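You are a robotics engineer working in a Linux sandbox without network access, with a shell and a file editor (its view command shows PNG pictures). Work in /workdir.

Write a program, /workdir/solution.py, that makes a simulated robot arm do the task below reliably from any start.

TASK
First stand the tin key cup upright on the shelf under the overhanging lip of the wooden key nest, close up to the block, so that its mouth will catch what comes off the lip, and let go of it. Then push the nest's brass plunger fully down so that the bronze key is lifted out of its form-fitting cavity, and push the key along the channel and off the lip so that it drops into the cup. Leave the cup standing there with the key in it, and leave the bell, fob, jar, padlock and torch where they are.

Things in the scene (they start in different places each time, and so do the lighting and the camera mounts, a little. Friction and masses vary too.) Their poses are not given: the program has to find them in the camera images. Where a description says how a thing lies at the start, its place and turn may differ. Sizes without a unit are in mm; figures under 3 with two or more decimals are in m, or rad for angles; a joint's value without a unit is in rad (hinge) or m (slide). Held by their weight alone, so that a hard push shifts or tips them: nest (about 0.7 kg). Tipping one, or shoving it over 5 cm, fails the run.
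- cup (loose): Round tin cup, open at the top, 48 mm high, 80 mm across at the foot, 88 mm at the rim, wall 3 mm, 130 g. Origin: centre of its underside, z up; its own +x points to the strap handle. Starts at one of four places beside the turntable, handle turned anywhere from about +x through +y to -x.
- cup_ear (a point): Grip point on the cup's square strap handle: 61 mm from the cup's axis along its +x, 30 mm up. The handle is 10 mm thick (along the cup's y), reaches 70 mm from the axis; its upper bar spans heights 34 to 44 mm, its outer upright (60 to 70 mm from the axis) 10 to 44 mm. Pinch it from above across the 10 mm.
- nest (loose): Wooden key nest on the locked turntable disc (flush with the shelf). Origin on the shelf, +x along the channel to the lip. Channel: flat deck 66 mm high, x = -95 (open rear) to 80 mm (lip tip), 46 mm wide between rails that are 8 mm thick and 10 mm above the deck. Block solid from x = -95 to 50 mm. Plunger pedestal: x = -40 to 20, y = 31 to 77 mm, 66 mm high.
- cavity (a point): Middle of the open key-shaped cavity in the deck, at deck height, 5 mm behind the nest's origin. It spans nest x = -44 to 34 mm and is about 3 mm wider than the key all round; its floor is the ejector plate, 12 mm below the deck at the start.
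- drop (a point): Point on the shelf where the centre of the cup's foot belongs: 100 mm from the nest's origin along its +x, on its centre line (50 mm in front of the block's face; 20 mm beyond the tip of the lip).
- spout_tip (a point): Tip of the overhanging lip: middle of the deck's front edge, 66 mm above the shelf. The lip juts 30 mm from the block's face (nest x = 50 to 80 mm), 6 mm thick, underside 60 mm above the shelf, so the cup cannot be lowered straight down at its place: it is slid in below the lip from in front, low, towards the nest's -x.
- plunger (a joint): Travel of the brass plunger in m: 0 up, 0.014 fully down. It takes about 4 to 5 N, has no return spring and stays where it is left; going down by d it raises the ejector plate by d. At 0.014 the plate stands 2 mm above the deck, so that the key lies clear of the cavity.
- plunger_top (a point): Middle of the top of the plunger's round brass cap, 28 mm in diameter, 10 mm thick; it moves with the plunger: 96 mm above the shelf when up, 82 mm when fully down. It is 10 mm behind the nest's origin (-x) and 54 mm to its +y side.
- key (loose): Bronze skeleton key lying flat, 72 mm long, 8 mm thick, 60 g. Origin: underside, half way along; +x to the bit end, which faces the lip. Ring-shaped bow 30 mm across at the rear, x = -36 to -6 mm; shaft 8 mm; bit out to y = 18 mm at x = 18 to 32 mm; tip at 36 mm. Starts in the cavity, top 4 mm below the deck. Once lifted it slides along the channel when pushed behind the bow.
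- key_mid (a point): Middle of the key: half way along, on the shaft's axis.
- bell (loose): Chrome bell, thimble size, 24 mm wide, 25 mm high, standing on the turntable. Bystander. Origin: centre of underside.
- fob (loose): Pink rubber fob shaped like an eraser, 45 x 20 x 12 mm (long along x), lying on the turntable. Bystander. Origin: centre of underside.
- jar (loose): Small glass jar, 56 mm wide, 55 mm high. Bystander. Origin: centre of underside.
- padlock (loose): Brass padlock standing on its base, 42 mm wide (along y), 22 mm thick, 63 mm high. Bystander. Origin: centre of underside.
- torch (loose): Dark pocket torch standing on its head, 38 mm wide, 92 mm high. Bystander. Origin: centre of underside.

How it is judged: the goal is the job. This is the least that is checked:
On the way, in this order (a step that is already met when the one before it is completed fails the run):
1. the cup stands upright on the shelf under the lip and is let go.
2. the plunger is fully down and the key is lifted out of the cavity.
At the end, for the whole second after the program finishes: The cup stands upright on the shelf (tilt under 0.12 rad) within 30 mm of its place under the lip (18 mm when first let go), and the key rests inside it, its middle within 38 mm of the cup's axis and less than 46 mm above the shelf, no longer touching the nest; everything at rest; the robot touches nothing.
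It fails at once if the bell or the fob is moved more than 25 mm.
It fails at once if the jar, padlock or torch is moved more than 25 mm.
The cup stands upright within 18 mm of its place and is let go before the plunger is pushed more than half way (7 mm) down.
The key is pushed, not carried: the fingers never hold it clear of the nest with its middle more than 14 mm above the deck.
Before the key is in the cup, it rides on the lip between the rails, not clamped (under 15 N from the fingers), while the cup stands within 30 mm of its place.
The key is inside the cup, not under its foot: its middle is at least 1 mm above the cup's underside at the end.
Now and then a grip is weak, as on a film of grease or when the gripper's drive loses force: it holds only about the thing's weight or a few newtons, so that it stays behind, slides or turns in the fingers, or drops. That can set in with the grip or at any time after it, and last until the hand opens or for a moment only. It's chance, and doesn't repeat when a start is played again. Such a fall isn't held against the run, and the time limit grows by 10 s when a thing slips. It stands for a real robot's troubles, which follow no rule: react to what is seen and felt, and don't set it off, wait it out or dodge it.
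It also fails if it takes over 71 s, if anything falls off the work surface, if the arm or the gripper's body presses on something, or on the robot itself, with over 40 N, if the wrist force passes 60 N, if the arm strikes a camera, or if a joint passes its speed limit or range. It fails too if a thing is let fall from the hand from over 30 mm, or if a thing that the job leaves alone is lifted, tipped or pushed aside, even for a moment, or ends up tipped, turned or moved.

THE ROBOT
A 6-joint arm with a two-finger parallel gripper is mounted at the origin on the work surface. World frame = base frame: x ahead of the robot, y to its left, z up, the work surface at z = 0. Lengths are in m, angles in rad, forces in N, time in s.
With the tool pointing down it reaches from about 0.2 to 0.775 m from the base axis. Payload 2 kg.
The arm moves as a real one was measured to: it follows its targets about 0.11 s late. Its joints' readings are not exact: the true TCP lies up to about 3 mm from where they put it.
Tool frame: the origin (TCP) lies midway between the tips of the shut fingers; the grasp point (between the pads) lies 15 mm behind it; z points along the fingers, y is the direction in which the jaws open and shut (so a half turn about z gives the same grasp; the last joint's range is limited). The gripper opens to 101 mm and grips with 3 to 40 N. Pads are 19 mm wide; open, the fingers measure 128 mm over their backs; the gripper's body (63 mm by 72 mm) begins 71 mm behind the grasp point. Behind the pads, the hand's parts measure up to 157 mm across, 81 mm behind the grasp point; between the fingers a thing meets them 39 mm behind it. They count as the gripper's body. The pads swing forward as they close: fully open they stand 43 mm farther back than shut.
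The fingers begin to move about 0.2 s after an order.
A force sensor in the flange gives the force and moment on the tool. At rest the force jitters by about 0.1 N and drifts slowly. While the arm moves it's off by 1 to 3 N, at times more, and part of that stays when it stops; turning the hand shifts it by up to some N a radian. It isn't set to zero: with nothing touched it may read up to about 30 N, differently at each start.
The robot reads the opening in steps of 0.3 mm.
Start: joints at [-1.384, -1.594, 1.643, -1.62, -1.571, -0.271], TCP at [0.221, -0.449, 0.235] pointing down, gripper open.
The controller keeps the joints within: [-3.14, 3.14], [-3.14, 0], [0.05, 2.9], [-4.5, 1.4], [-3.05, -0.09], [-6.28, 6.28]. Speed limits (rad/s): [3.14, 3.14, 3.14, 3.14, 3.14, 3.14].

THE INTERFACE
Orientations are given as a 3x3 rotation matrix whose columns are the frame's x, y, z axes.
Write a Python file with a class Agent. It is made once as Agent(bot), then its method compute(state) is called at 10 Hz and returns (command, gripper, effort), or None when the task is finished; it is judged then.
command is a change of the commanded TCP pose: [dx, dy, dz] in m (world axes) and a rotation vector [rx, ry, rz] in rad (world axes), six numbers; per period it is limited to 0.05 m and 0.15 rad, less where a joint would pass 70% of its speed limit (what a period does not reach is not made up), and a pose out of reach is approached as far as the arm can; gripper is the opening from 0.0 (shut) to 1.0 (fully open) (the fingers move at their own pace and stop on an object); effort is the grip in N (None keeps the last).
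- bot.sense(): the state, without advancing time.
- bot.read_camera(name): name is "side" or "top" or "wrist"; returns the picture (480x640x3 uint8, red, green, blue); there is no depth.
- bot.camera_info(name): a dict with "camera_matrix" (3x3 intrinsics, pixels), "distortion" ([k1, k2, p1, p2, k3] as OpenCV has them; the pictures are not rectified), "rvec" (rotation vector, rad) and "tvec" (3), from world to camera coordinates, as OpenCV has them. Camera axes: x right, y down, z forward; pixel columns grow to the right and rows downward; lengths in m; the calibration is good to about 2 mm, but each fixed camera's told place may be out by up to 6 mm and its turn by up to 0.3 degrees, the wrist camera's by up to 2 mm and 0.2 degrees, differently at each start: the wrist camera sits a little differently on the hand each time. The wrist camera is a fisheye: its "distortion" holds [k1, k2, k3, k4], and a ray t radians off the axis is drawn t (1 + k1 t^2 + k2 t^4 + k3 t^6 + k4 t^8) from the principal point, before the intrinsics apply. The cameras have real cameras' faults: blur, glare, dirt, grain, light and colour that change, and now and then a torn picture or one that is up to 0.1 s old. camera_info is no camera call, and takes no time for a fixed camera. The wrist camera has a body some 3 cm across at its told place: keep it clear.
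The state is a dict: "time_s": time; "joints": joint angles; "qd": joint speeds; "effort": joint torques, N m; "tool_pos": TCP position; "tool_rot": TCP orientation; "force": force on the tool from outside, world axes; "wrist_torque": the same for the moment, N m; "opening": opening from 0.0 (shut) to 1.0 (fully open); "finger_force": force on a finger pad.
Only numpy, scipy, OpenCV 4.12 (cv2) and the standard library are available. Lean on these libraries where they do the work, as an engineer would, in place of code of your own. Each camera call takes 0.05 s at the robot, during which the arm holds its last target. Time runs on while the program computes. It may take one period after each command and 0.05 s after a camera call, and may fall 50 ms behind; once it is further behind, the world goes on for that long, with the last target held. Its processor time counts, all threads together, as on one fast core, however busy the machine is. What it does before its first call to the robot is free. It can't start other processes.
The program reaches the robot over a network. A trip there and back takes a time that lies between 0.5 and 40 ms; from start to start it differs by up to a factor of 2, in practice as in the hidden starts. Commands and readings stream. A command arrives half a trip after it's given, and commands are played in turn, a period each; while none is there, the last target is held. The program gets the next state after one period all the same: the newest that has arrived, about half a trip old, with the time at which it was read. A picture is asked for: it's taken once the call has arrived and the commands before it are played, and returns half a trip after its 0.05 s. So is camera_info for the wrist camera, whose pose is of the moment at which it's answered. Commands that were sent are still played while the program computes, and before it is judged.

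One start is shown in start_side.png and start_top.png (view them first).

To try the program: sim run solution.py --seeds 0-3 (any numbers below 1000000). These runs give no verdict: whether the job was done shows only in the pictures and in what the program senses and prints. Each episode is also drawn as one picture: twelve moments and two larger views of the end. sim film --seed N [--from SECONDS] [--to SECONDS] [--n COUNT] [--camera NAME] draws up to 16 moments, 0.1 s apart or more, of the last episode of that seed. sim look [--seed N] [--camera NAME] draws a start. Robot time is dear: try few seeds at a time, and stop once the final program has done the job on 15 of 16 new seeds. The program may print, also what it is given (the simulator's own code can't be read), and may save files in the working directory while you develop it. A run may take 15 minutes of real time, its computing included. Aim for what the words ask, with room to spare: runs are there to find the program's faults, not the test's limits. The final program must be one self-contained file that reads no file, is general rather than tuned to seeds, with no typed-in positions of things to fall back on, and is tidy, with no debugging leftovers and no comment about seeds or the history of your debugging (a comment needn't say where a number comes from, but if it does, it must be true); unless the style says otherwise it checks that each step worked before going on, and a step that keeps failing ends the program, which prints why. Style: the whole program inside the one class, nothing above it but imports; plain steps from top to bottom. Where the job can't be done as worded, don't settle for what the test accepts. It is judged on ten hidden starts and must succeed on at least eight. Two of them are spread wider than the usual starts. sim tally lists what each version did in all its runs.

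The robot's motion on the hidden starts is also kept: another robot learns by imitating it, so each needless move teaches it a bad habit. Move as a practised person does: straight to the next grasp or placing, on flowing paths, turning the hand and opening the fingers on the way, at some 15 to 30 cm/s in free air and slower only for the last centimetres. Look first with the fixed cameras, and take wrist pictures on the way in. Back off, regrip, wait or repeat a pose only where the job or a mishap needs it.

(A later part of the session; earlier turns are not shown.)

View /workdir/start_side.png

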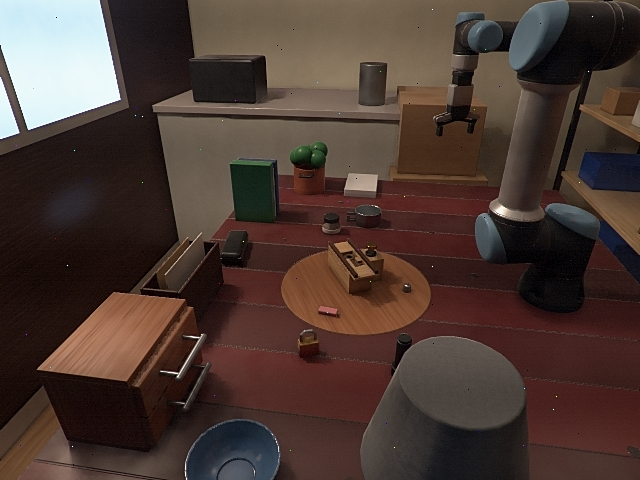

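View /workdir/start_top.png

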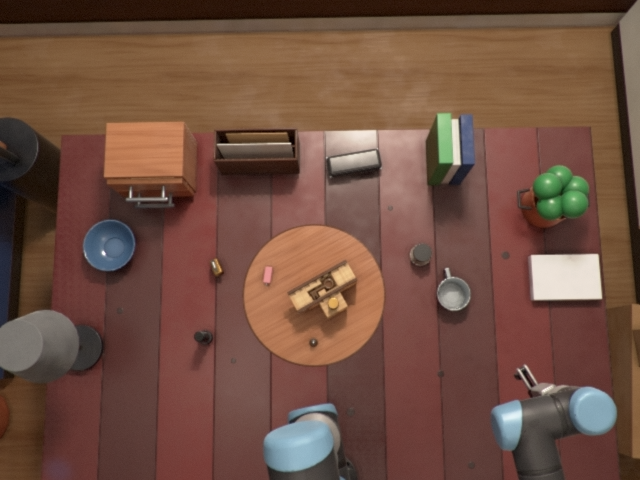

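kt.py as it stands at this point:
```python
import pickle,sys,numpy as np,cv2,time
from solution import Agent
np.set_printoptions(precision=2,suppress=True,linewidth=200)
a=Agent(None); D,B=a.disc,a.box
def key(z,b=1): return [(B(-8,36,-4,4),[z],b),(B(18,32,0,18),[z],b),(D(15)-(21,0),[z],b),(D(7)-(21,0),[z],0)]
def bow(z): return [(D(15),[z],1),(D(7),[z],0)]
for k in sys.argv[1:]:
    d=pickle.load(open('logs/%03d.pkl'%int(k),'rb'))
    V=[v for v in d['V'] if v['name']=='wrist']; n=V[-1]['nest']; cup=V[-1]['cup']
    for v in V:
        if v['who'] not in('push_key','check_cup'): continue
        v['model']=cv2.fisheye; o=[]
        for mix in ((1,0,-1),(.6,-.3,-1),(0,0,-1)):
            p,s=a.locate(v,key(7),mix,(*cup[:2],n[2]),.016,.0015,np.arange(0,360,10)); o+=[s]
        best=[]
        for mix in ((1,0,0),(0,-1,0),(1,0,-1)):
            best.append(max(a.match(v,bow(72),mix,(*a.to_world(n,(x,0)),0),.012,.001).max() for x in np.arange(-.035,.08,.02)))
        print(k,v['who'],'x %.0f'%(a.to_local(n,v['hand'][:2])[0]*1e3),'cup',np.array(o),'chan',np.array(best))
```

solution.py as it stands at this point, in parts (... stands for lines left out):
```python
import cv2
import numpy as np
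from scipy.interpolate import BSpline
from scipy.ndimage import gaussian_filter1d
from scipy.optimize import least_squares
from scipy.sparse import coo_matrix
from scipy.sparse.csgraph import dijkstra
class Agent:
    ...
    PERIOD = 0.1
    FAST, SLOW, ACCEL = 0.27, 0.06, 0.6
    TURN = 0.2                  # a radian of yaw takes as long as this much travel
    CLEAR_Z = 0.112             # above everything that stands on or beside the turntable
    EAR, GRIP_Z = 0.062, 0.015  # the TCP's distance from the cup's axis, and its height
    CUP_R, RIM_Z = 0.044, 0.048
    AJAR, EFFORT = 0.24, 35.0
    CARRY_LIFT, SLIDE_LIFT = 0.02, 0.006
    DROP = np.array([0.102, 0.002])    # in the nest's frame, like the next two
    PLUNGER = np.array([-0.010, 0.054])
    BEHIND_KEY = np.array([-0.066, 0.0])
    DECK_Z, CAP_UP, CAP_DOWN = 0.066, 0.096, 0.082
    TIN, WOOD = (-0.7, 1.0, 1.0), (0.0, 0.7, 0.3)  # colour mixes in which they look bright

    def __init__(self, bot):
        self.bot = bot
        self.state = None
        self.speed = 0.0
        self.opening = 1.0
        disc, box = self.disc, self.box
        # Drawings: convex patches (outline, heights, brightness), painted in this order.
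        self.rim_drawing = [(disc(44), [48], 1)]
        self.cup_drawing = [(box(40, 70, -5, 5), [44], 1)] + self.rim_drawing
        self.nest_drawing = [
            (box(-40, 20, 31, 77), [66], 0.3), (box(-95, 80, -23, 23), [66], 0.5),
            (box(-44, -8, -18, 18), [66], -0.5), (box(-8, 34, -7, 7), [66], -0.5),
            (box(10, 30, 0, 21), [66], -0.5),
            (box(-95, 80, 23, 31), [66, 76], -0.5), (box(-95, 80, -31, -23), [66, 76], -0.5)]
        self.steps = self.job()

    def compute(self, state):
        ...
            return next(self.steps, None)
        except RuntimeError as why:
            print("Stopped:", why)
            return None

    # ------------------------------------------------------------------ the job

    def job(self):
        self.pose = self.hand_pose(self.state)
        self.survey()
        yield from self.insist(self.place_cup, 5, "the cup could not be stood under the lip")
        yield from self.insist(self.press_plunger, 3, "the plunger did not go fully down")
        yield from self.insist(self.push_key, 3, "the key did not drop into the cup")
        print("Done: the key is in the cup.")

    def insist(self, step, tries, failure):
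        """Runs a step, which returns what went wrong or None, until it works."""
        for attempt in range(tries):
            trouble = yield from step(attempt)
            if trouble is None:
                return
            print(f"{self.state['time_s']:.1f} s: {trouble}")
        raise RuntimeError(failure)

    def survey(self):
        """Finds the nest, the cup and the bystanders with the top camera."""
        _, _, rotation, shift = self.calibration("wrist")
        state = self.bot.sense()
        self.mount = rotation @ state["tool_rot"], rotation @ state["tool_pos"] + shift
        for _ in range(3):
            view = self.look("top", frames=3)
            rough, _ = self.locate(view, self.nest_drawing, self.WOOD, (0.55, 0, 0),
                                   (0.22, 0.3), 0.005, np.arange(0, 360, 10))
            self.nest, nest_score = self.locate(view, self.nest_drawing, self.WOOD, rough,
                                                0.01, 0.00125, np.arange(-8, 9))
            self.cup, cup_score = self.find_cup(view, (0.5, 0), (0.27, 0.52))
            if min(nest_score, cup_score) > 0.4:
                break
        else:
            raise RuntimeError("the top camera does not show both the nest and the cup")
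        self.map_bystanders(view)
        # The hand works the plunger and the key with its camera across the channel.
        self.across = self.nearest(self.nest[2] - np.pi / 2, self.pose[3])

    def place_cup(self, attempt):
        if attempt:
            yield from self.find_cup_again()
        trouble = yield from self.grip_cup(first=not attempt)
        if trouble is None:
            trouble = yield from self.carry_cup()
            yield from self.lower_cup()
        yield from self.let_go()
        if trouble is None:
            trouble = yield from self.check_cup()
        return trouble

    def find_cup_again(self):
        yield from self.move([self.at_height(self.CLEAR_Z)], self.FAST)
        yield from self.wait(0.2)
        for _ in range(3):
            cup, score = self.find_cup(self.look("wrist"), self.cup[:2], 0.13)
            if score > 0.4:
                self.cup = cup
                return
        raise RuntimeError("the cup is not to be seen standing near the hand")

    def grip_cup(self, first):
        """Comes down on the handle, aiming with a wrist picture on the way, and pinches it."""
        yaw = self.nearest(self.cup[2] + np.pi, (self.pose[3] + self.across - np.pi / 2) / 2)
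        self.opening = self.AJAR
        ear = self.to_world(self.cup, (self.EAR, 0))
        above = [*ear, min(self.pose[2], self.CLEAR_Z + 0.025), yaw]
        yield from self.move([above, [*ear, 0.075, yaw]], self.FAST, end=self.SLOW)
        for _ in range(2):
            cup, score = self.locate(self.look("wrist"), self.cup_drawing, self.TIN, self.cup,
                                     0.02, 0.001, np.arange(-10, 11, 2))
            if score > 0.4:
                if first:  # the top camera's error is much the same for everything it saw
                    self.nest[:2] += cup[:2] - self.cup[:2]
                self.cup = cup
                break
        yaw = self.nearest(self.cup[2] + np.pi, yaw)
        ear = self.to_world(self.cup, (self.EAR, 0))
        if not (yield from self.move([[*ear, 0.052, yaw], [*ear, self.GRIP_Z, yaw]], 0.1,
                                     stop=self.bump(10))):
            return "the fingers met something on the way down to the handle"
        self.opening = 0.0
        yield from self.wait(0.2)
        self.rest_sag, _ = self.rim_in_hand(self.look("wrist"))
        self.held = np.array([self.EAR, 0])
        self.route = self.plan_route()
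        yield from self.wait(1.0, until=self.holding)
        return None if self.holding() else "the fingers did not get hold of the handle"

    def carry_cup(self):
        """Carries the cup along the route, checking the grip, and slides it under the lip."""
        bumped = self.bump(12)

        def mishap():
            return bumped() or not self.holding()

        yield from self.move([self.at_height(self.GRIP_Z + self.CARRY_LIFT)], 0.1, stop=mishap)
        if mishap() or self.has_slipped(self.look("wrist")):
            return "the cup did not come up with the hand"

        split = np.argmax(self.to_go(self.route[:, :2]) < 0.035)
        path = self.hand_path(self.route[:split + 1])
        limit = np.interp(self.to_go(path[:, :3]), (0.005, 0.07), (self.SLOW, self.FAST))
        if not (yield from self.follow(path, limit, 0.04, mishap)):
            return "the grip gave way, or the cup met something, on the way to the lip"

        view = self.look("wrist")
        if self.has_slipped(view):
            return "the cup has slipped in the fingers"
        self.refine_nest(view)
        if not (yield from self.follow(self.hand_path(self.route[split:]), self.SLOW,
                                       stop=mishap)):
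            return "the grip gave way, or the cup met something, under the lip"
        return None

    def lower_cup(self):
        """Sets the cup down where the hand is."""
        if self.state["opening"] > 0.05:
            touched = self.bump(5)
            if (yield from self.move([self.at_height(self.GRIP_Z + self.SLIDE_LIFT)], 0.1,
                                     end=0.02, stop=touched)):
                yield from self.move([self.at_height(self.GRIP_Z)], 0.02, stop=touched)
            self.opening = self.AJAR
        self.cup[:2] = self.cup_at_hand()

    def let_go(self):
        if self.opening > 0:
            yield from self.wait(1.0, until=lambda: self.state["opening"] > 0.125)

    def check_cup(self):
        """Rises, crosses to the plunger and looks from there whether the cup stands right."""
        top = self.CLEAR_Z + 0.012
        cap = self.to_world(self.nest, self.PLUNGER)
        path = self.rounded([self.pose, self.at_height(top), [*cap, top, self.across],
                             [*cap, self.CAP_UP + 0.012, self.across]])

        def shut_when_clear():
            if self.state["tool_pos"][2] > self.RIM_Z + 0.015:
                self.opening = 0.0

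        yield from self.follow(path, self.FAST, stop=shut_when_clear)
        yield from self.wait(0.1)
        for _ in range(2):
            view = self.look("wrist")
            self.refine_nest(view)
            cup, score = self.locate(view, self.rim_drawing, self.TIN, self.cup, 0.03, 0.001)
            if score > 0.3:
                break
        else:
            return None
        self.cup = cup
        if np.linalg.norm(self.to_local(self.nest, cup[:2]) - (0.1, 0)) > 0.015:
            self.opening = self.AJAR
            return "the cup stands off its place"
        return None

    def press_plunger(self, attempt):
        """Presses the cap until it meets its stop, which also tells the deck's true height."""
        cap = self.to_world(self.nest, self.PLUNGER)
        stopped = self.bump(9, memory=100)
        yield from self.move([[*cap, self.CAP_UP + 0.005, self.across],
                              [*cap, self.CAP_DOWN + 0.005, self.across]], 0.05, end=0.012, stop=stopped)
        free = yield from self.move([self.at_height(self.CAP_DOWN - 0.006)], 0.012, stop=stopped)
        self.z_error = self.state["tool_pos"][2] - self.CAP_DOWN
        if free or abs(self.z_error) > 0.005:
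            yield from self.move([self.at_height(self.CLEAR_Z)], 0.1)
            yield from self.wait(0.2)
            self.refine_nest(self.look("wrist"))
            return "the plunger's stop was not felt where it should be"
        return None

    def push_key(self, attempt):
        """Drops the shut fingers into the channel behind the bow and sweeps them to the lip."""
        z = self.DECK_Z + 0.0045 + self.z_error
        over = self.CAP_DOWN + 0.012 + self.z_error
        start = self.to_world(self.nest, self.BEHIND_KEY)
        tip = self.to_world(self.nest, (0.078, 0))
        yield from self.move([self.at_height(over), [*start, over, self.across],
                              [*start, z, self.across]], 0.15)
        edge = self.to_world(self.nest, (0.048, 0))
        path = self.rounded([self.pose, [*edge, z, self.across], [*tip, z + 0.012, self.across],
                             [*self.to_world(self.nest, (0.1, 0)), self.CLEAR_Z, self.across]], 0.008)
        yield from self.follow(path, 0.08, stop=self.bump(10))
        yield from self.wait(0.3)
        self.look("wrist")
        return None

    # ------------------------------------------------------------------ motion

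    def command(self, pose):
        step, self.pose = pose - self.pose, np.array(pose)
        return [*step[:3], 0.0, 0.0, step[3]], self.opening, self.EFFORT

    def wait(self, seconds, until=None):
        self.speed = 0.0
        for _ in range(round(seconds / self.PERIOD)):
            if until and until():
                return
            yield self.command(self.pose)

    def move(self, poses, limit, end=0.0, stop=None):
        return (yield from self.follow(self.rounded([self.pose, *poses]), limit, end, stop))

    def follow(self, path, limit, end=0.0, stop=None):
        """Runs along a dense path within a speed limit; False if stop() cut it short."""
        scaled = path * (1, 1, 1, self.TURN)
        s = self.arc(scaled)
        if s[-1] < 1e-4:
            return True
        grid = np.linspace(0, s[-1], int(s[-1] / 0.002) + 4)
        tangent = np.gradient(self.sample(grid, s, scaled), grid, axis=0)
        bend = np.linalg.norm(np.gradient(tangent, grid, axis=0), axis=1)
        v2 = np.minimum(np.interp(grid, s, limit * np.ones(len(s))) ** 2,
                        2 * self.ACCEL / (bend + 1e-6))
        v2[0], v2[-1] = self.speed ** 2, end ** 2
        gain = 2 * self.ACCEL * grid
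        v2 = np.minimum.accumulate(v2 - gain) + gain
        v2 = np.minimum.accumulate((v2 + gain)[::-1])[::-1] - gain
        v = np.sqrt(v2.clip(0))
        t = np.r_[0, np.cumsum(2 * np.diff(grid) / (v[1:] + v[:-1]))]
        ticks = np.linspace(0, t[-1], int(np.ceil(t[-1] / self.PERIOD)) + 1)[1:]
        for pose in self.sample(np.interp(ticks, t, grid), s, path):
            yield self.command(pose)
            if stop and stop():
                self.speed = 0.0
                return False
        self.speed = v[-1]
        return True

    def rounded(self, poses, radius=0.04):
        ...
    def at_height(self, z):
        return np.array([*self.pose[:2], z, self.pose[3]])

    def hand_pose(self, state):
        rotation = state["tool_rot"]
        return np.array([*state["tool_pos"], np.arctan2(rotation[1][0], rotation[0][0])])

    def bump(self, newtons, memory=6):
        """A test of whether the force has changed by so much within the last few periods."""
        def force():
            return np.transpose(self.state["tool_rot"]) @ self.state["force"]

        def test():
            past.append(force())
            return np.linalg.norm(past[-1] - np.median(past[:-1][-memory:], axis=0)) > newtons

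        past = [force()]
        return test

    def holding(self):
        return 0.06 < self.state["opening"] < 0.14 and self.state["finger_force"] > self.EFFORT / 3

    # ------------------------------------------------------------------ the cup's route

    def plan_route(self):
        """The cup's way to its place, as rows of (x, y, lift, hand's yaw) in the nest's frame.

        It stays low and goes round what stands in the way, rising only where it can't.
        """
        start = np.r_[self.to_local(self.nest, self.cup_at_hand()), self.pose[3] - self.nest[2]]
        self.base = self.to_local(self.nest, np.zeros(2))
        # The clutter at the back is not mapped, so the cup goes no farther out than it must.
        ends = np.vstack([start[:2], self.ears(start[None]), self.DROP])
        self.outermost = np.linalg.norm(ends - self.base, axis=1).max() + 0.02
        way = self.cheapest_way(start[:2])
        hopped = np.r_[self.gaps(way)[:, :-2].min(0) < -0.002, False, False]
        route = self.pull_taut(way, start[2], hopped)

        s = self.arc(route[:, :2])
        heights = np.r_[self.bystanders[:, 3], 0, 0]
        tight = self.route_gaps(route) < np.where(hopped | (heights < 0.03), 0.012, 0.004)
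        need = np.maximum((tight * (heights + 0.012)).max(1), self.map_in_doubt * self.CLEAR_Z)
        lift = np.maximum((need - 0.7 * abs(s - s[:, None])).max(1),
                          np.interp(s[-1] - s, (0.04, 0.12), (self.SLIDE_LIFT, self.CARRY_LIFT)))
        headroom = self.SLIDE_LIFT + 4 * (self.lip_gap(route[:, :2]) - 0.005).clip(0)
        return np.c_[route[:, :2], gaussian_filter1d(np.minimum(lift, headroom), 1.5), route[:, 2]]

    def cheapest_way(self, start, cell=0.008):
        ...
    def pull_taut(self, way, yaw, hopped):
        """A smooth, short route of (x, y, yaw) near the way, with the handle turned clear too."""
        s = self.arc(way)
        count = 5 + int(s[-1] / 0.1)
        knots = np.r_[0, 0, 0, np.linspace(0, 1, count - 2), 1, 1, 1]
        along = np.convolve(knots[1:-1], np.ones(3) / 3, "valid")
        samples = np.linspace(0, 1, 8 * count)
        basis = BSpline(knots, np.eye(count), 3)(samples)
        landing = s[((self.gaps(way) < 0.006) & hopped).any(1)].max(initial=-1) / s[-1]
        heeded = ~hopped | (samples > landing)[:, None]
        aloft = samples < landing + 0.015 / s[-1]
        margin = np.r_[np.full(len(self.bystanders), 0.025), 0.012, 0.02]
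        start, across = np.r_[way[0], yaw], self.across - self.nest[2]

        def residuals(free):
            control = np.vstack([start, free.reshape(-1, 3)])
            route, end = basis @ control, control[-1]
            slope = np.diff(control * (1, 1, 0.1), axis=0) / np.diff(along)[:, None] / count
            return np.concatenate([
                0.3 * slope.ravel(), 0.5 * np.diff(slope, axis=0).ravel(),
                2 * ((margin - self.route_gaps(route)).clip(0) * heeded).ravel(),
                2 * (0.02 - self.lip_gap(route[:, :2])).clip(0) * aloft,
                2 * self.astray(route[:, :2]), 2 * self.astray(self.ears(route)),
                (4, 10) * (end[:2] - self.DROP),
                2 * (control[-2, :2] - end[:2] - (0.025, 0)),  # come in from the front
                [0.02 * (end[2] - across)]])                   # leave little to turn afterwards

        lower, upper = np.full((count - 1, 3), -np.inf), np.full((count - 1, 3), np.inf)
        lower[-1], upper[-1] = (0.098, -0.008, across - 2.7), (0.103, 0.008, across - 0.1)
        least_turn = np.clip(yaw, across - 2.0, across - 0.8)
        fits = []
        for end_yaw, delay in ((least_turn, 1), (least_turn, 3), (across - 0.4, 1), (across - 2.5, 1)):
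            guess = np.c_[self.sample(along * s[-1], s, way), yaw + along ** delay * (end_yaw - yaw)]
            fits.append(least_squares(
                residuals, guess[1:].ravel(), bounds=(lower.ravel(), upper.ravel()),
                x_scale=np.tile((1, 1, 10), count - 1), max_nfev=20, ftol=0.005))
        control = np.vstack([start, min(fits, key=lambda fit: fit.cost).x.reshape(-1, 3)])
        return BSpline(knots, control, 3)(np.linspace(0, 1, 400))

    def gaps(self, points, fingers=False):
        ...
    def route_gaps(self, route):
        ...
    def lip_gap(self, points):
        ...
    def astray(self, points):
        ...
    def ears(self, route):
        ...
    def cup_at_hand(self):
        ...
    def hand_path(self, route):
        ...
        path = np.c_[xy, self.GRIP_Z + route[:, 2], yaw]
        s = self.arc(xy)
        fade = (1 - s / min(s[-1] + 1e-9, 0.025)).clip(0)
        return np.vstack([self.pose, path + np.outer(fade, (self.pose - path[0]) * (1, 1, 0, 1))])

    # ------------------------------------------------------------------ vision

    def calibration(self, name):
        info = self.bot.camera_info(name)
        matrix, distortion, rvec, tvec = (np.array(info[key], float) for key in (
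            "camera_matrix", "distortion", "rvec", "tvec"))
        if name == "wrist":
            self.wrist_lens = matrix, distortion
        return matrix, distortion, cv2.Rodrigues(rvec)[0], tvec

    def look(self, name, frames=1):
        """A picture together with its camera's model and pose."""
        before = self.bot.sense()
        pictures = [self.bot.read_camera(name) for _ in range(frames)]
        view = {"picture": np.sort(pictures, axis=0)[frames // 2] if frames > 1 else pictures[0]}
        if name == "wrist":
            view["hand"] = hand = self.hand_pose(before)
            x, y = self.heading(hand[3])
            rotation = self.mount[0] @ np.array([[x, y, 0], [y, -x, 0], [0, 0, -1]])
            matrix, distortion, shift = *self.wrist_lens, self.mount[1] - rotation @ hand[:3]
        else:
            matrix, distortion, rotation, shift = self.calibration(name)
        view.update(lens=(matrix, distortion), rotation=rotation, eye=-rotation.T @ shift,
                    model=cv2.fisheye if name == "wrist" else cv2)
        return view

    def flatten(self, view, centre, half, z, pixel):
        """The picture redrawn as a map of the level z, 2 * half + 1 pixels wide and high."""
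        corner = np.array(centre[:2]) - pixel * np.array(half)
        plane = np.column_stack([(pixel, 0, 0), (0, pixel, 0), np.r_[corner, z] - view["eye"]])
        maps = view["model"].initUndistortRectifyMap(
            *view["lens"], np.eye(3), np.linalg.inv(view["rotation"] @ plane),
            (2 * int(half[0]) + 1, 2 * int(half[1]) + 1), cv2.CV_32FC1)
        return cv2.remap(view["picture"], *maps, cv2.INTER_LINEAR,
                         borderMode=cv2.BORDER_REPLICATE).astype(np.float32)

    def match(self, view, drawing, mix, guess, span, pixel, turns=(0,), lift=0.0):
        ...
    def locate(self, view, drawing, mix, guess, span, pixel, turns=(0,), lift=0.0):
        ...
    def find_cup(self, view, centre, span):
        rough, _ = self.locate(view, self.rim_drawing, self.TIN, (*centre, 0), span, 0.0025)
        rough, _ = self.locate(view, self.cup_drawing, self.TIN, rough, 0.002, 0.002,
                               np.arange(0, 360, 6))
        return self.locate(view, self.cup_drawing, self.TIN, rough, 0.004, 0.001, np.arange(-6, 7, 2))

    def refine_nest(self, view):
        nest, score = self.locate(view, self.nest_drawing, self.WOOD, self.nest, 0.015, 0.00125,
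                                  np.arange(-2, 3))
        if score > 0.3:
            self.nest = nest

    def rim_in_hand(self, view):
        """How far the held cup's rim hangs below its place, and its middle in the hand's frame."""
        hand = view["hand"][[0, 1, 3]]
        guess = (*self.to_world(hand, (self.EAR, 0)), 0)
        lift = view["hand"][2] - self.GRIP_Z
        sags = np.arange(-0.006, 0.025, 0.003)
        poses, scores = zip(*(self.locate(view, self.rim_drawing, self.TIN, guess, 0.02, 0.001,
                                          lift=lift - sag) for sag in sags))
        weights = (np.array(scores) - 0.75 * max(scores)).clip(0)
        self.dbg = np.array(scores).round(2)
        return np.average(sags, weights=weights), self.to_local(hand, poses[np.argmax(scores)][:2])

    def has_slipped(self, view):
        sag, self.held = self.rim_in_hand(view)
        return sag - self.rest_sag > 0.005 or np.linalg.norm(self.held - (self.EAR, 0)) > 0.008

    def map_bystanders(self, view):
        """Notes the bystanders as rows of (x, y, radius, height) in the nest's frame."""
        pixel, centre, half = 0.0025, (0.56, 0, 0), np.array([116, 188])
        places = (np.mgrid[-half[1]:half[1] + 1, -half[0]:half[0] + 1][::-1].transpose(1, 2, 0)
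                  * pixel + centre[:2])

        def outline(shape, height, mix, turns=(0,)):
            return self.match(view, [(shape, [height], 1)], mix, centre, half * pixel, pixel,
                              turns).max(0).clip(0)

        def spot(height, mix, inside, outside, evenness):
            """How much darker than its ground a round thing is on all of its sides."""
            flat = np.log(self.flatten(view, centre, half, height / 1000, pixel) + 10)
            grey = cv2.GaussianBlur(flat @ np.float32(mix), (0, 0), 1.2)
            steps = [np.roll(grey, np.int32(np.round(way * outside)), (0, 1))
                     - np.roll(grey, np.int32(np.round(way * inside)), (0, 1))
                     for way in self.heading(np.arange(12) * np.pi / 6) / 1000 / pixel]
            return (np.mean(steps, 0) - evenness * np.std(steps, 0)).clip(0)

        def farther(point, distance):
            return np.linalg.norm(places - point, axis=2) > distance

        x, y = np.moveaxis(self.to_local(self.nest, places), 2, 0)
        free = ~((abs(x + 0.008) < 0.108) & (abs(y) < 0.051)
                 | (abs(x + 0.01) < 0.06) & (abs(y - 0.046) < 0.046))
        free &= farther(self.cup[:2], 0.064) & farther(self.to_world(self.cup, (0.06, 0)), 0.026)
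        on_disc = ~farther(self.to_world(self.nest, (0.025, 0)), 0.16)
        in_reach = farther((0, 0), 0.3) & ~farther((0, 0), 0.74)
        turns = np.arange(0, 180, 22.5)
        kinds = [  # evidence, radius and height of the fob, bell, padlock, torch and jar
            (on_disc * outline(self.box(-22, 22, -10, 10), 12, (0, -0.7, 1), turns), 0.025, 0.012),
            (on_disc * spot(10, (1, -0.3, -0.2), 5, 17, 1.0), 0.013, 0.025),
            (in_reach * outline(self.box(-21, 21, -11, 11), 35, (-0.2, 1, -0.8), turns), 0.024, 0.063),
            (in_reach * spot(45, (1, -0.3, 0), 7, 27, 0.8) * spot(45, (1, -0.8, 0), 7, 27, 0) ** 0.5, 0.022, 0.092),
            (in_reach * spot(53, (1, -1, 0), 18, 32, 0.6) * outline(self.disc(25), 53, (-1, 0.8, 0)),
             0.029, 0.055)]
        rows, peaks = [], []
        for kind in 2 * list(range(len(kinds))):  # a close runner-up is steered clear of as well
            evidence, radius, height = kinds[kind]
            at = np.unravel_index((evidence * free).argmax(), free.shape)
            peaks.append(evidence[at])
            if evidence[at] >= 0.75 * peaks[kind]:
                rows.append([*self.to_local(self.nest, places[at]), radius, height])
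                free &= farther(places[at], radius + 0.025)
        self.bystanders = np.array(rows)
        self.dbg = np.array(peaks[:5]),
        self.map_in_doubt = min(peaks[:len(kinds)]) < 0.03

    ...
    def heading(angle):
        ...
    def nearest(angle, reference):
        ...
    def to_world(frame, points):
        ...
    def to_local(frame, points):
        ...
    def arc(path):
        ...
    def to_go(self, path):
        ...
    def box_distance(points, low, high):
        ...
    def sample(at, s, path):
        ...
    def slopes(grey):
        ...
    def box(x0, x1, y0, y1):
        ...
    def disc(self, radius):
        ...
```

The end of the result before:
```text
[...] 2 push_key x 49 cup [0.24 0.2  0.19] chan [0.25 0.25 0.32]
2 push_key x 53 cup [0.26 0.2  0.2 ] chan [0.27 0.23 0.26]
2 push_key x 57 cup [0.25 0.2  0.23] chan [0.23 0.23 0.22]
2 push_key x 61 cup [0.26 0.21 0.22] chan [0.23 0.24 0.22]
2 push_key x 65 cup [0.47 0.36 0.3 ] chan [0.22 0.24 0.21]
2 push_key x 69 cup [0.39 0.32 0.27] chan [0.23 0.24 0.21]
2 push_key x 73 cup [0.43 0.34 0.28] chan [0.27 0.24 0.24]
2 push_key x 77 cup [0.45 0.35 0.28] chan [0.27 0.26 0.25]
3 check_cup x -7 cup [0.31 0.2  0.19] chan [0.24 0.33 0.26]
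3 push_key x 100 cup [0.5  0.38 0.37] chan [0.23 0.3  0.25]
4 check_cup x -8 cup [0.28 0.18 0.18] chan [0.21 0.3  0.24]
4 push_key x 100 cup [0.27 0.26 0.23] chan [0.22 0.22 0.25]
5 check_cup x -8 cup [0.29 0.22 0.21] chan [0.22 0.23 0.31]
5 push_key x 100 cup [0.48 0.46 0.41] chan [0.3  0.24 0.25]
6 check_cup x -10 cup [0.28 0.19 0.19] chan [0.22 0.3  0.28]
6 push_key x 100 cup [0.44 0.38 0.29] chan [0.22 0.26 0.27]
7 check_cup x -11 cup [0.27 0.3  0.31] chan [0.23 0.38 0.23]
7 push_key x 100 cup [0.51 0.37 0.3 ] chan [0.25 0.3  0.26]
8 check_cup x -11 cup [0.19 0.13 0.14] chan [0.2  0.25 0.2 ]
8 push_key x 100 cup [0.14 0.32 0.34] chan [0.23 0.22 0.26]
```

```bash
cd /workdir; cat > kt.py <<'E'
import pickle,sys,numpy as np,cv2,time
from solution import Agent
np.set_printoptions(precision=2,suppress=True,linewidth=200)
a=Agent(None)
def patch(v,n,x0,x1,y0,y1,z):
    f=cv2.medianBlur(cv2.GaussianBlur(a.flatten(v,a.to_world(n,(.03,0)),(130,130),z,.001),(0,0),1),5)
    P=np.mgrid[x0:x1,y0:y1].reshape(2,-1).T/1000
    q=np.int32(np.round((a.to_world(n,P)-a.to_world(n,(.03,0)))*1000+130)); return f[q[:,1],q[:,0]]
for k in sys.argv[1:]:
    d=pickle.load(open('logs/%03d.pkl'%int(k),'rb'))
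    V=[v for v in d['V'] if v['name']=='wrist']; n=V[-1]['nest']; cup=V[-1]['cup']
    for v in V:
        if v['who'] not in('push_key','check_cup'): continue
        v['model']=cv2.fisheye
        g=lambda *b:patch(v,n,*b)[:,1]
        deck=np.median(g(-85,-52,-10,14,.066)); rail=np.median(g(-60,70,-29,-25,.076))
        A=g(-38,-14,-11,11,.068); B=g(42,76,-10,14,.066)
        sp=lambda x:np.subtract(*np.percentile(x,(90,10)))
        C=patch(v,n,84,132,-24,24,.007); w=C[:,0]-C[:,2]; L=patch(v,n,84,92,-8,14,.063)
        print(k,v['who'],'x %.0f'%(a.to_local(n,v['hand'][:2])[0]*1e3),'deck %.0f rail %.0f'%(deck,rail),'A %.2f B %.2f'%(sp(A)/(deck-rail),sp(B)/(deck-rail)),'bronze',np.percentile(w,(20,50,90)).round(),'lip',np.percentile(L[:,0]-L[:,2],(50,80)).round())
E
python3 kt.py 0 1 2 3 4 5 6 7 8
```

```text
0 check_cup x -8 deck 173 rail 83 A 0.53 B 0.25 bronze [-5.  3. 89.] lip [0. 7.]
0 push_key x 78 deck 185 rail 37 A 0.09 B 1.10 bronze [-15.  -9.  26.] lip [-4. -1.]
0 push_key x 78 deck 193 rail 60 A 0.10 B 0.20 bronze [-12.  -4.  30.] lip [-5. -3.]
1 check_cup x -10 deck 255 rail 189 A 1.40 B 0.00 bronze [ 0.  0. 13.] lip [0. 0.]
1 push_key x 78 deck 255 rail 194 A 0.00 B 1.02 bronze [-1.  0.  0.] lip [-50.  -9.]
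1 push_key x 78 deck 255 rail 206 A 0.00 B 0.00 bronze [-0.  0.  0.] lip [-0. -0.]
2 check_cup x -8 deck 173 rail 83 A 0.52 B 0.26 bronze [-6.  2. 89.] lip [0. 5.]
2 push_key x -66 deck 33 rail 96 A -1.12 B -0.29 bronze [20. 42. 76.] lip [ 9. 25.]
2 push_key x 25 deck 186 rail 41 A 0.24 B 0.61 bronze [-13.  -9.  31.] lip [-5. 42.]
2 push_key x 29 deck 187 rail 41 A 0.21 B 0.58 bronze [-14. -10.  26.] lip [-8. 40.]
2 push_key x 33 deck 187 rail 42 A 0.18 B 0.58 bronze [-15. -11.  25.] lip [-8. 37.]
2 push_key x 37 deck 187 rail 41 A 0.15 B 0.55 bronze [-17. -13.  22.] lip [-8. 32.]
2 push_key x 41 deck 187 rail 41 A 0.15 B 0.54 bronze [-19. -15.  11.] lip [ 5. 41.]
2 push_key x 45 deck 187 rail 40 A 0.11 B 0.55 bronze [-20. -14.   1.] lip [30. 42.]
2 push_key x 49 deck 187 rail 39 A 0.11 B 0.48 bronze [-21. -14.  -3.] lip [25. 42.]
2 push_key x 53 deck 188 rail 38 A 0.10 B 0.37 bronze [-20. -14.  -6.] lip [18. 40.]
2 push_key x 57 deck 187 rail 38 A 0.11 B 0.42 bronze [-19. -14.  -6.] lip [10. 36.]
2 push_key x 61 deck 187 rail 38 A 0.10 B 0.56 bronze [-16. -12.  -3.] lip [19. 33.]
2 push_key x 65 deck 187 rail 38 A 0.09 B 0.60 bronze [-11.  -1.  33.] lip [-16. -12.]
2 push_key x 69 deck 187 rail 37 A 0.08 B 0.89 bronze [-14.  -7.  33.] lip [-13. -11.]
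2 push_key x 73 deck 186 rail 37 A 0.09 B 1.01 bronze [-13.  -7.  34.] lip [-10.  -5.]
2 push_key x 77 deck 186 rail 37 A 0.09 B 1.07 bronze [-14.  -8.  31.] lip [-6. -0.]
3 check_cup x -7 deck 235 rail 91 A 0.38 B 0.13 bronze [-2. 13. 80.] lip [ 3. 14.]
3 push_key x 100 deck 234 rail 86 A 0.14 B 0.19 bronze [-1.  7. 46.] lip [-1.  1.]
4 check_cup x -8 deck 251 rail 119 A 0.38 B 0.18 bronze [-3. 10. 73.] lip [3. 8.]
4 push_key x 100 deck 213 rail 93 A 0.23 B 0.69 bronze [-68. -59. -17.] lip [-27. -12.]
5 check_cup x -8 deck 255 rail 123 A 0.75 B 0.30 bronze [-10.   1. 102.] lip [-6.  2.]
5 push_key x 100 deck 255 rail 184 A 0.10 B 0.00 bronze [-7. -1. 56.] lip [-7. -1.]
6 check_cup x -10 deck 118 rail 64 A 1.04 B 0.47 bronze [  8.  13. 101.] lip [10. 12.]
6 push_key x 100 deck 196 rail 57 A 0.15 B 0.23 bronze [ 7. 11. 53.] lip [4. 8.]
7 check_cup x -11 deck 255 rail 147 A 0.45 B 0.00 bronze [-36. -29.  26.] lip [-40. -35.]
7 push_key x 100 deck 255 rail 121 A 0.05 B 0.00 bronze [-36. -27.  32.] lip [-40. -34.]
8 check_cup x -11 deck 255 rail 132 A 0.29 B 0.25 bronze [-26.  -7.  30.] lip [-21. -13.]
8 push_key x 100 deck 255 rail 121 A 0.16 B 0.13 bronze [-21. -17.  -2.] lip [-21. -18.]
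```

```bash
cd /workdir; python3 - <<'E'
s=open('solution.py').read()
def rep(a,b):
    global s
    assert s.count(a)==1,a
    s=s.replace(a,b)
def between(a,b,new):
    global s
    i=s.index(a); j=s.index(b,i); s=s[:i]+new+s[j:]
between("    def job(self):","    # ------------------------------------------------------------------ motion",'''    def job(self):
        self.pose = self.hand_pose(self.state)
        self.survey()
        yield from self.insist(self.place_cup, 5, "the cup could not be stood under the lip")
        yield from self.insist(self.press_plunger, 3, "the plunger did not go fully down")
        yield from self.insist(self.push_key, 3, "the key did not drop into the cup")

    def insist(self, step, tries, failure):
        """Runs a step, which returns what went wrong or else None, until it works."""
        for attempt in range(tries):
            trouble = yield from step(again=attempt > 0)
            if trouble is None:
                return
            print(f"{self.state['time_s']:.1f} s: {trouble}")
        raise RuntimeError(failure)

    def survey(self):
        """Finds the nest, the cup and the bystanders with the top camera."""
        self.wrist_lens, rotation, shift = self.calibration("wrist")
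        state = self.bot.sense()
        self.mount = rotation @ state["tool_rot"], rotation @ state["tool_pos"] + shift
        for _ in range(3):
            view = self.look("top", frames=3)
            rough, _ = self.locate(view, self.nest_drawing, self.WOOD, self.SHELF_MIDDLE,
                                   self.SHELF_SPAN, 0.005, np.arange(0, 360, 10))
            self.nest, nest_score = self.locate(view, self.nest_drawing, self.WOOD, rough,
                                                0.01, 0.00125, np.arange(-8, 9))
            self.cup, cup_score = self.find_cup(view, self.SHELF_MIDDLE, self.SHELF_SPAN)
            if min(nest_score, cup_score) > 0.35:
                break
        else:
            raise RuntimeError("the top camera does not show both the nest and the cup")
        self.map_bystanders(view)
        # The hand works the plunger and the key with its camera across the channel.
        self.across = self.nearest(self.nest[2] - np.pi / 2, self.pose[3])

    def place_cup(self, again):
        trouble = None
        if not (again and self.handle_between_fingers()):
            if again:
                yield from self.find_cup_again()
            trouble = yield from self.reach_for_handle(again)
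        if trouble is None:
            trouble = (yield from self.pinch_handle()) or (yield from self.carry_cup())
            yield from self.set_cup_down()
        return trouble or (yield from self.leave_cup())

    def handle_between_fingers(self):
        if self.opening == 0 or self.pose[2] > self.GRIP_Z + 0.01:
            return False
        rim = self.rim_in_hand(self.look("wrist"))
        return rim is not None and np.linalg.norm(rim[1] - (self.EAR, 0)) < 0.005

    def find_cup_again(self):
        yield from self.move([self.at_height(self.CLEAR_Z)], self.FAST)
        yield from self.wait(0.2)
        for name in ("wrist", "wrist", "top"):
            cup, score = self.find_cup(self.look(name), (*self.cup[:2], 0), 0.14)
            if score > 0.4:
                self.cup = cup
                return
        raise RuntimeError("the cup is not to be seen standing near the hand")

    def reach_for_handle(self, again):
        """Comes down around the handle, aiming with a wrist picture on the way."""
        self.opening = self.AJAR
        yaw = self.nearest(self.cup[2] + np.pi, (self.pose[3] + self.across - np.pi / 2) / 2)
        ear = self.to_world(self.cup, (self.EAR, 0))
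        above = [*ear, min(self.pose[2], self.CLEAR_Z + 0.025), yaw]
        yield from self.move([above, [*ear, 0.078, yaw]], self.FAST, end=self.SLOW)
        for _ in range(2):
            cup, score = self.locate(self.look("wrist"), self.cup_drawing, self.TIN, self.cup,
                                     0.022, 0.001, np.arange(-10, 11, 2))
            if score > 0.4:
                if not again:  # the top camera's error is much the same for all that it saw
                    self.nest[:2] += cup[:2] - self.cup[:2]
                self.cup = cup
                break
        yaw = self.nearest(self.cup[2] + np.pi, yaw)
        ear = self.to_world(self.cup, (self.EAR, 0))
        bumped = self.bump(8)
        if (yield from self.move([[*ear, 0.058, yaw], [*ear, self.GRIP_Z, yaw]], 0.1, stop=bumped)):
            return None
        self.opening = self.AJAR
        return "the fingers met something on the way down to the handle"

    def pinch_handle(self):
        """Shuts the fingers, and meanwhile plans the route and notes how the cup sits."""
        yield from self.move([self.at_height(self.GRIP_Z)], self.SLOW)
        self.opening = 0.0
        yield from self.wait(0.2)
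        self.route = self.plan_route()
        rim = self.rim_in_hand(self.look("wrist"))
        self.rest_sag, self.held = rim[0] if rim else np.inf, np.array([self.EAR, 0])
        yield from self.wait(0.6, until=self.on_handle)
        yield from self.wait(0.1, until=self.firm)
        return None if self.on_handle() and self.firm() else "the grip on the handle is not firm"

    def carry_cup(self):
        """Carries the cup along the route, watching the grip, and slides it under the lip."""
        bumped = self.bump(12)

        def mishap():
            room_below = self.gaps(self.to_local(self.nest, [self.cup_at_hand()])).min() > 0
            return bumped() or not self.on_handle() or (room_below and not self.firm())

        lifted = self.at_height(self.GRIP_Z + min(self.CARRY_LIFT, self.route[0, 2]))
        if (not (yield from self.move([lifted], 0.12, stop=mishap))
                or self.has_slipped(self.look("wrist"))):
            return "the cup did not come up with the hand"

        split = np.argmax(self.to_go(self.route[:, :2]) < 0.035)
        path = self.hand_path(self.route[:split + 1])
        limit = np.interp(self.to_go(path[:, :3]), (0.005, 0.07), (self.SLOW, self.FAST))
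        if not (yield from self.follow(path, limit, 0.04, mishap)):
            return "the grip gave way, or the cup met something, on the way to the lip"

        view = self.look("wrist")
        if self.has_slipped(view):
            return "the cup has slipped in the fingers"
        self.refine_nest(view)
        if not (yield from self.follow(self.hand_path(self.route[split:]), self.SLOW, stop=mishap)):
            return "the grip gave way, or the cup met something, under the lip"
        return None

    def set_cup_down(self):
        """Lowers the cup where the hand is and lets go of it, unless it is lost already."""
        self.cup[:2] = self.cup_at_hand()
        touched = self.bump(6)

        def stop():
            return touched() or not self.on_handle()

        if not stop():
            path = np.linspace(self.pose, self.at_height(self.GRIP_Z), 30)
            limit = np.interp(path[:, 2] - self.GRIP_Z, (0.006, 0.04), (0.02, 0.1))
            yield from self.follow(path, limit, stop=stop)
        if self.state["opening"] > 0.05:
            self.opening = self.AJAR
            yield from self.wait(1.0, until=lambda: self.state["opening"] > 0.125)

    def leave_cup(self):
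        """Rises, crosses to the plunger, and looks from there whether the cup stands right."""
        def shut_when_clear():
            if self.state["tool_pos"][2] > self.RIM_Z + 0.005:
                self.opening = 0.0

        top, cap = self.CLEAR_Z + 0.012, self.to_world(self.nest, self.PLUNGER)
        yield from self.move([self.at_height(top), [*cap, top, self.across],
                              [*cap, self.CAP_UP + 0.012, self.across]],
                             self.FAST, stop=shut_when_clear)
        yield from self.wait(0.1)
        for _ in range(2):
            view = self.look("wrist")
            self.refine_nest(view)
            cup, score = self.locate(view, self.rim_drawing, self.TIN, self.cup, 0.03, 0.001)
            if score > 0.33:
                self.cup = cup
                break
        else:
            print("The rim can't be made out; going by where the cup was let go.")
        if np.linalg.norm(self.to_local(self.nest, self.cup[:2]) - (0.1, 0)) > 0.015:
            return "the cup stands off its place"
        return None

    def press_plunger(self, again):
        """Presses the cap until it meets its stop, which also tells the nest's true height."""
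        cap = self.to_world(self.nest, self.PLUNGER)
        if again:
            yield from self.move([[*cap, self.CLEAR_Z, self.across]], 0.15)
            yield from self.wait(0.2)
            self.refine_nest(self.look("wrist"))
            cap = self.to_world(self.nest, self.PLUNGER)
        stopped = self.bump(9, memory=100)
        free = ((yield from self.move([[*cap, self.CAP_UP + 0.005, self.across],
                                       [*cap, self.CAP_DOWN + 0.004, self.across]],
                                      0.045, end=0.01, stop=stopped))
                and (yield from self.move([self.at_height(self.CAP_DOWN - 0.007)], 0.01,
                                          stop=stopped)))
        self.z_error = self.state["tool_pos"][2] - self.CAP_DOWN
        if free or not -0.006 < self.z_error < 0.004:
            yield from self.move([self.at_height(self.CLEAR_Z)], 0.15)
            return "the plunger's stop was not felt where it should be"
        return None

    def push_key(self, again):
        """Dips the shut fingers into the channel behind the bow and sweeps the key off the lip.

        The finger's friction holds the bow down, so that a level push would carry the bit out
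        to the cup's far rim. The finger therefore rises over the lip and lets the key dive.
        """
        if again:
            yield from self.insist(self.press_again, 2, "the plunger did not go fully down")

        def along(x, z):
            return [*self.to_world(self.nest, (x, 0)), z + self.z_error, self.across]

        low, over = self.DECK_Z + 0.005, self.CAP_DOWN + 0.012
        bumped = self.bump(10)
        yield from self.move([self.at_height(over + self.z_error), along(-0.068, over),
                              along(-0.068, low + 0.008)], 0.16, end=self.SLOW)
        bumped = self.bump(10)
        sweep = self.rounded([self.pose, along(-0.068, low), along(0.048, low),
                              along(0.078, low + 0.012), along(0.1, self.CLEAR_Z)], 0.008)
        if not (yield from self.follow(sweep, 0.08, stop=bumped)):
            yield from self.move([self.at_height(self.CLEAR_Z)], 0.15)
            return "the fingers met something firm in the channel"
        yield from self.wait(0.2)
        for _ in range(2):
            in_cup, on_nest = self.find_key(self.look("wrist"))
            if in_cup:
                print("Done: the key is in the cup.")
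                return None
        if on_nest:
            return "the key is still on the nest"
        print("Done: the key has gone off the lip, but the picture is too poor to show it in the cup.")
        return None

    def press_again(self, again):
        return self.press_plunger(again=True)

''')
rep("""        bumped = self.bump(10)
        yield from self.move([self.at_height(over""","""        yield from self.move([self.at_height(over""")
rep("""            yield from self.insist(self.press_again, 2, "the plunger did not go fully down")
""","""            trouble = yield from self.press_plunger(again)
            if trouble:
                return trouble
""")
rep("""    def press_again(self, again):
        return self.press_plunger(again=True)

""","")
rep("""        self.opening = self.AJAR
        return "the fingers met something on the way down""","""        return "the fingers met something on the way down""")
rep("""    BEHIND_KEY = np.array([-0.066, 0.0])
""","")
rep("like the next two","like the next")
rep("    DECK_Z, CAP_UP","    SHELF_MIDDLE, SHELF_SPAN = (0.5, 0.0, 0.0), (0.29, 0.56)  # the area that is searched\n    DECK_Z, CAP_UP")
rep("""        self.speed = 0.0
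        for _ in range(round""","""        self.speed, self.state = 0.0, self.bot.sense()
        for _ in range(round""")
between("    def bump(self","    # ------------------------------------------------------------------ the cup's route",'''    def bump(self, newtons, memory=6):
        """A test of whether the force has changed by so much within the last few periods."""
        def reading():
            return np.r_[self.state["force"], self.pose[3]]

        def test():
            change = reading() - np.median(past[-memory:], axis=0)
            past.append(reading())
            drift = 20 * abs(change[3])  # turning the hand shifts the sensor's zero
            return np.linalg.norm(change[:3]) > newtons + drift

        past = [reading()]
        return test

    def on_handle(self):
        return 0.06 < self.state["opening"] < 0.14

    def firm(self):
        return self.state["finger_force"] > self.EFFORT / 3

''')
# planner
between("        samples = np.linspace(0, 1, 8 * count)","        margin = np.r_","""        basis = BSpline(knots, np.eye(count), 3)(np.linspace(0, 1, 10 * count))
""")
between("            return np.concatenate([\n                0.3","                2 * self.astray(route","""            gaps = self.route_gaps(route)
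            # The cup must be past what it hops over, and down again, before it reaches the lip.
            no_landing = np.minimum(0.014 - gaps[:, hopped], 0.018 - self.lip_gap(route[:, :2])[:, None])
            return np.concatenate([
                0.3 * slope.ravel(), 0.5 * np.diff(slope, axis=0).ravel(),
                2 * (margin - gaps).clip(0)[:, ~hopped].ravel(), 5 * no_landing.clip(0).ravel(),
""")
rep("""                x_scale=np.tile((1, 1, 10), count - 1), max_nfev=20, ftol=0.005))
        control = np.vstack([start, min(fits, key=lambda fit: fit.cost).x.reshape(-1, 3)])
""","""                x_scale=np.tile((1, 1, 10), count - 1), max_nfev=20, ftol=0.005))
            control = np.vstack([start, min(fits, key=lambda fit: fit.cost).x.reshape(-1, 3)])
            if (self.route_gaps(basis @ control) > 0.6 * margin).all():
                break
""")
rep("self.SLIDE_LIFT + 4 * (self.lip_gap","self.SLIDE_LIFT + 6 * (self.lip_gap")
# vision
between("    def calibration(self","    def flatten(",'''    def calibration(self, name):
        """A camera's lens, and the rotation and shift from the world to its frame."""
        info = self.bot.camera_info(name)
        matrix, distortion, rvec, tvec = (np.array(info[key], float) for key in (
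            "camera_matrix", "distortion", "rvec", "tvec"))
        return (matrix, distortion), cv2.Rodrigues(rvec)[0], tvec

    def look(self, name, frames=1):
        """A picture, the median of so many frames, with its camera's model and pose."""
        before = self.hand_pose(self.bot.sense())
        pictures = [self.bot.read_camera(name) for _ in range(frames)]
        self.state = self.bot.sense()
        hand = self.hand_pose(self.state)
        hand = (hand + (*before[:3], self.nearest(before[3], hand[3]))) / 2
        if name == "wrist":
            x, y = self.heading(hand[3])
            rotation = self.mount[0] @ np.array([[x, y, 0], [y, -x, 0], [0, 0, -1]])
            model, lens, shift = cv2.fisheye, self.wrist_lens, self.mount[1] - rotation @ hand[:3]
        else:
            model, (lens, rotation, shift) = cv2, self.calibration(name)
        picture = np.sort(pictures, axis=0)[frames // 2] if frames > 1 else pictures[0]
        return {"picture": picture, "model": model, "lens": lens, "rotation": rotation,
                "eye": -rotation.T @ shift, "hand": hand}

''')
rep('''    def flatten(self, view, centre, half, z, pixel):
        """The picture redrawn as a map of the level z, 2 * half + 1 pixels wide and high."""
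        corner = np.array(centre[:2]) - pixel * np.array(half)
        plane = np.column_stack([(pixel, 0, 0), (0, pixel, 0), np.r_[corner, z] - view["eye"]])
''','''    def flatten(self, view, centre, half, z, pixel, yaw=0.0):
        """The picture redrawn as a map of the level z, 2 * half + 1 pixels wide and high."""
        corner = self.to_world((*centre[:2], yaw), -pixel * np.array(half))
        plane = np.column_stack([(*pixel * self.heading(yaw), 0),
                                 (*pixel * self.heading(yaw + np.pi / 2), 0),
                                 np.r_[corner, z] - view["eye"]])
''')
rep("self.TIN, (*centre, 0), span, 0.0025)","self.TIN, centre, span, 0.0025)")
between("    def rim_in_hand","    def map_bystanders",'''    def rim_in_hand(self, view):
        """How far the rim hangs below its place, and its middle in the hand's frame, if seen."""
        hand = view["hand"][[0, 1, 3]]
        guess = (*self.to_world(hand, (self.EAR, 0)), 0)
        lift = view["hand"][2] - self.GRIP_Z
        sags = np.arange(-0.006, 0.025, 0.003)
        poses, scores = zip(*(self.locate(view, self.rim_drawing, self.TIN, guess, 0.02, 0.001,
                                          lift=lift - sag) for sag in sags))
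        if max(scores) < 0.4:
            return None
        weights = (np.array(scores) - 0.75 * max(scores)).clip(0)
        return np.average(sags, weights=weights), self.to_local(hand, poses[np.argmax(scores)][:2])

    def has_slipped(self, view):
        rim = self.rim_in_hand(view)
        if rim is None:
            return False
        sag, self.held = rim
        return sag - self.rest_sag > 0.005 or np.linalg.norm(self.held - (self.EAR, 0)) > 0.008

    def find_key(self, view):
        """Whether bronze shows inside the cup, and whether something lies in the channel."""
        def patch(x, y, half, z):
            flat = self.flatten(view, self.to_world(self.nest, (x, y)), half, z, 0.001, self.nest[2])
            return cv2.medianBlur(flat, 5)

        def roughness(flat):
            return np.subtract(*np.percentile(flat[..., 1], (90, 10)))

        cup = self.to_local(self.nest, self.cup[:2])
        warmth = patch(cup[0] + 0.005, cup[1], (24, 24), 0.007) @ np.float32((1, 0, -1))
        in_cup = np.subtract(*np.percentile(warmth, (90, 50))) > 20
        contrast = (np.median(patch(-0.068, 0.002, (16, 12), self.DECK_Z)[..., 1])
                    - np.median(patch(0.005, -0.027, (65, 2), self.DECK_Z + 0.01)[..., 1]))
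        on_plate = roughness(patch(-0.026, 0, (12, 11), self.DECK_Z + 0.002)) > 0.27 * contrast
        on_lip = roughness(patch(0.059, 0.002, (17, 12), self.DECK_Z)) > 0.35 * contrast
        return in_cup, on_plate or on_lip

''')
rep("(0.56, 0, 0), np.array([116, 188])","(0.56, 0, 0), np.array([116, 204])")
rep("~farther((0, 0), 0.74)","~farther((0, 0), 0.78)")
open('solution.py','w').write(s)
w=open('wrap.txt').read()
w=w.replace("s.note('in hand',round(r[0]*1e3,1),(r[1]*1e3).round(1))","s.note('in hand',r and (round(r[0]*1e3,1),(r[1]*1e3).round(1)))").replace('check_cup','leave_cup')
open('wrap.txt','w').write(w)
E
for s in $(seq 80 199); do f=$(sim look --seed $s --camera top | awk '{print $2}'); mv $f looks/top_$s.png; done
OMP_NUM_THREADS=1 python3 off.py "range(200)" > o.txt; awk '{for(i=1;i<=NF;i++) if($i=="3Dgap" && ($(i+1)<12 || $(i+3)<5 || $3>0.4 || NF>i+3 || /DOUBT/)) print}' o.txt
```

```text
2 0.14 0.09 [0.65 0.21 0.56 0.15 0.12] 6 gap 10.0 9.0 end [103.   2.] lift 20.0   3Dgap 10 lip 6
3 0.13 0.03 [0.74 0.19 0.72 0.19 0.1 ] 5 gap 25.0 9.0 end [103.   2.] lift 20.0   3Dgap 25 lip 6 torch 0.014
4 0.13 0.07 [0.75 0.15 0.75 0.26 0.09] 5 gap 33.0 9.0 end [103.   2.] lift 20.0   3Dgap 33 lip 6 torch 0.795
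5 0.13 0.07 [0.82 0.18 0.81 0.16 0.12] 5 gap 24.0 9.0 end [103.   2.] lift 20.0   3Dgap 24 lip 6 torch 0.799
11 0.14 0.15 [0.66 0.1  0.69 0.05 0.04] 5 gap -12.0 9.0 end [103.   2.] lift 24.0   3Dgap 12 lip 6 torch 0.810 jar 0.204
13 0.13 0.07 [0.56 0.17 0.6  0.12 0.08] 6 gap 25.0 8.0 end [102.   2.] lift 20.0   3Dgap 25 lip 6 torch 0.769
15 0.13 0.32 [0.75 0.17 0.76 0.19 0.13] 5 gap -60.0 9.0 end [103.   2.] lift 24.0   3Dgap 10 lip 4
17 0.14 0.02 [0.81 0.24 0.82 0.12 0.06] 5 gap 32.0 9.0 end [103.   2.] lift 20.0   3Dgap 32 lip 6 torch 0.840 jar 0.091
20 0.13 0.05 [0.77 0.1  0.73 0.22 0.12] 6 gap 25.0 9.0 end [103.   2.] lift 20.0   3Dgap 25 lip 6 torch 0.860 jar 0.659
26 0.14 0.03 [0.79 0.21 0.72 0.14 0.18] 6 gap 21.0 9.0 end [103.   2.] lift 20.0   3Dgap 21 lip 6 torch 0.373
28 0.13 0.45 [0.75 0.2  0.72 0.24 0.08] 5 gap 14.0 9.0 end [103.   2.] lift 20.0   3Dgap 14 lip 6
30 0.14 0.24 [0.76 0.2  0.69 0.22 0.16] 5 gap -46.0 9.0 end [103.   2.] lift 37.0   3Dgap 9 lip 5
32 0.13 0.02 [0.69 0.24 0.65 0.11 0.08] 5 gap 27.0 9.0 end [103.   2.] lift 20.0   3Dgap 27 lip 6 torch 0.259 jar 0.558
33 0.13 0.03 [0.81 0.23 0.73 0.06 0.16] 6 gap 25.0 9.0 end [103.   2.] lift 20.0   3Dgap 25 lip 6 torch 0.358
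34 0.13 0.02 [0.77 0.2  0.76 0.15 0.15] 5 gap 24.0 9.0 end [103.   2.] lift 20.0   3Dgap 24 lip 6 torch 0.008
37 0.14 0.04 [0.81 0.2  0.7  0.15 0.11] 6 gap 27.0 9.0 end [103.   2.] lift 20.0   3Dgap 27 lip 6 torch 0.007
46 0.14 0.02 [0.77 0.09 0.77 0.16 0.15] 6 gap 36.0 9.0 end [103.   2.] lift 20.0   3Dgap 36 lip 6 torch 0.315
51 0.14 0.06 [0.78 0.22 0.79 0.14 0.18] 6 gap 24.0 9.0 end [103.   2.] lift 20.0   3Dgap 24 lip 6 torch 0.803
53 0.14 0.05 [0.77 0.19 0.8  0.17 0.11] 5 gap 25.0 9.0 end [103.   2.] lift 20.0   3Dgap 25 lip 6 torch 0.020
57 0.13 0.39 [0.82 0.2  0.79 0.17 0.1 ] 5 gap -46.0 9.0 end [103.   2.] lift 37.0   3Dgap 11 lip 5
62 0.13 0.08 [0.71 0.12 0.71 0.19 0.1 ] 6 gap 12.0 9.0 end [103.   2.] lift 20.0   3Dgap 12 lip 6 torch 0.851
68 0.14 0.33 [0.73 0.17 0.74 0.19 0.12] 6 gap -46.0 4.0 end [98.  4.] lift 37.0   3Dgap 5 lip 4
69 0.14 0.07 [0.61 0.23 0.54 0.16 0.1 ] 5 gap 23.0 9.0 end [103.   2.] lift 20.0   3Dgap 23 lip 6 torch 0.020
70 0.14 0.05 [0.81 0.19 0.8  0.18 0.13] 5 gap 24.0 9.0 end [103.   2.] lift 20.0   3Dgap 24 lip 6 torch 0.013
76 0.14 0.02 [0.47 0.18 0.5  0.08 0.04] 6 gap 24.0 9.0 end [103.   2.] lift 20.0   3Dgap 24 lip 6 torch 0.014
101 0.14 0.12 [0.79 0.19 0.78 0.16 0.14] 5 gap 6.0 5.0 end [99.  2.] lift 37.0   3Dgap 7 lip 4
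115 0.14 0.25 [0.5  0.2  0.43 0.14 0.1 ] 6 gap 10.0 6.0 end [100.   2.] lift 37.0   3Dgap 11 lip 4
119 0.14 0.43 [0.84 0.06 0.73 0.14 0.1 ] 5 gap -46.0 9.0 end [103.   2.] lift 37.0   3Dgap 11 lip 5
129 0.14 0.25 [0.81 0.13 0.75 0.13 0.06] 7 gap -50.0 9.0 end [103.   2.] lift 24.0   3Dgap 11 lip 6
137 0.14 0.11 [0.77 0.23 0.74 0.21 0.09] 5 gap 10.0 9.0 end [103.   2.] lift 20.0   3Dgap 10 lip 6
149 0.14 0.26 [0.64 0.23 0.62 0.21 0.15] 5 gap -64.0 9.0 end [103.   2.] lift 24.0   3Dgap 11 lip 6
150 0.14 0.24 [0.65 0.2  0.6  0.07 0.06] 5 gap -45.0 9.0 end [103.   2.] lift 37.0   3Dgap 10 lip 5
152 0.14 0.26 [0.76 0.16 0.78 0.17 0.11] 5 gap -48.0 9.0 end [103.   2.] lift 37.0   3Dgap 11 lip 5
156 0.14 0.05 [0.67 0.13 0.68 0.16 0.03] 5 gap 25.0 9.0 end [103.   2.] lift 112.0 DOUBT  3Dgap 48 lip 5
187 0.14 0.42 [0.74 0.19 0.66 0.12 0.09] 5 gap -58.0 9.0 end [103.   2.] lift 24.0   3Dgap 11 lip 6
```

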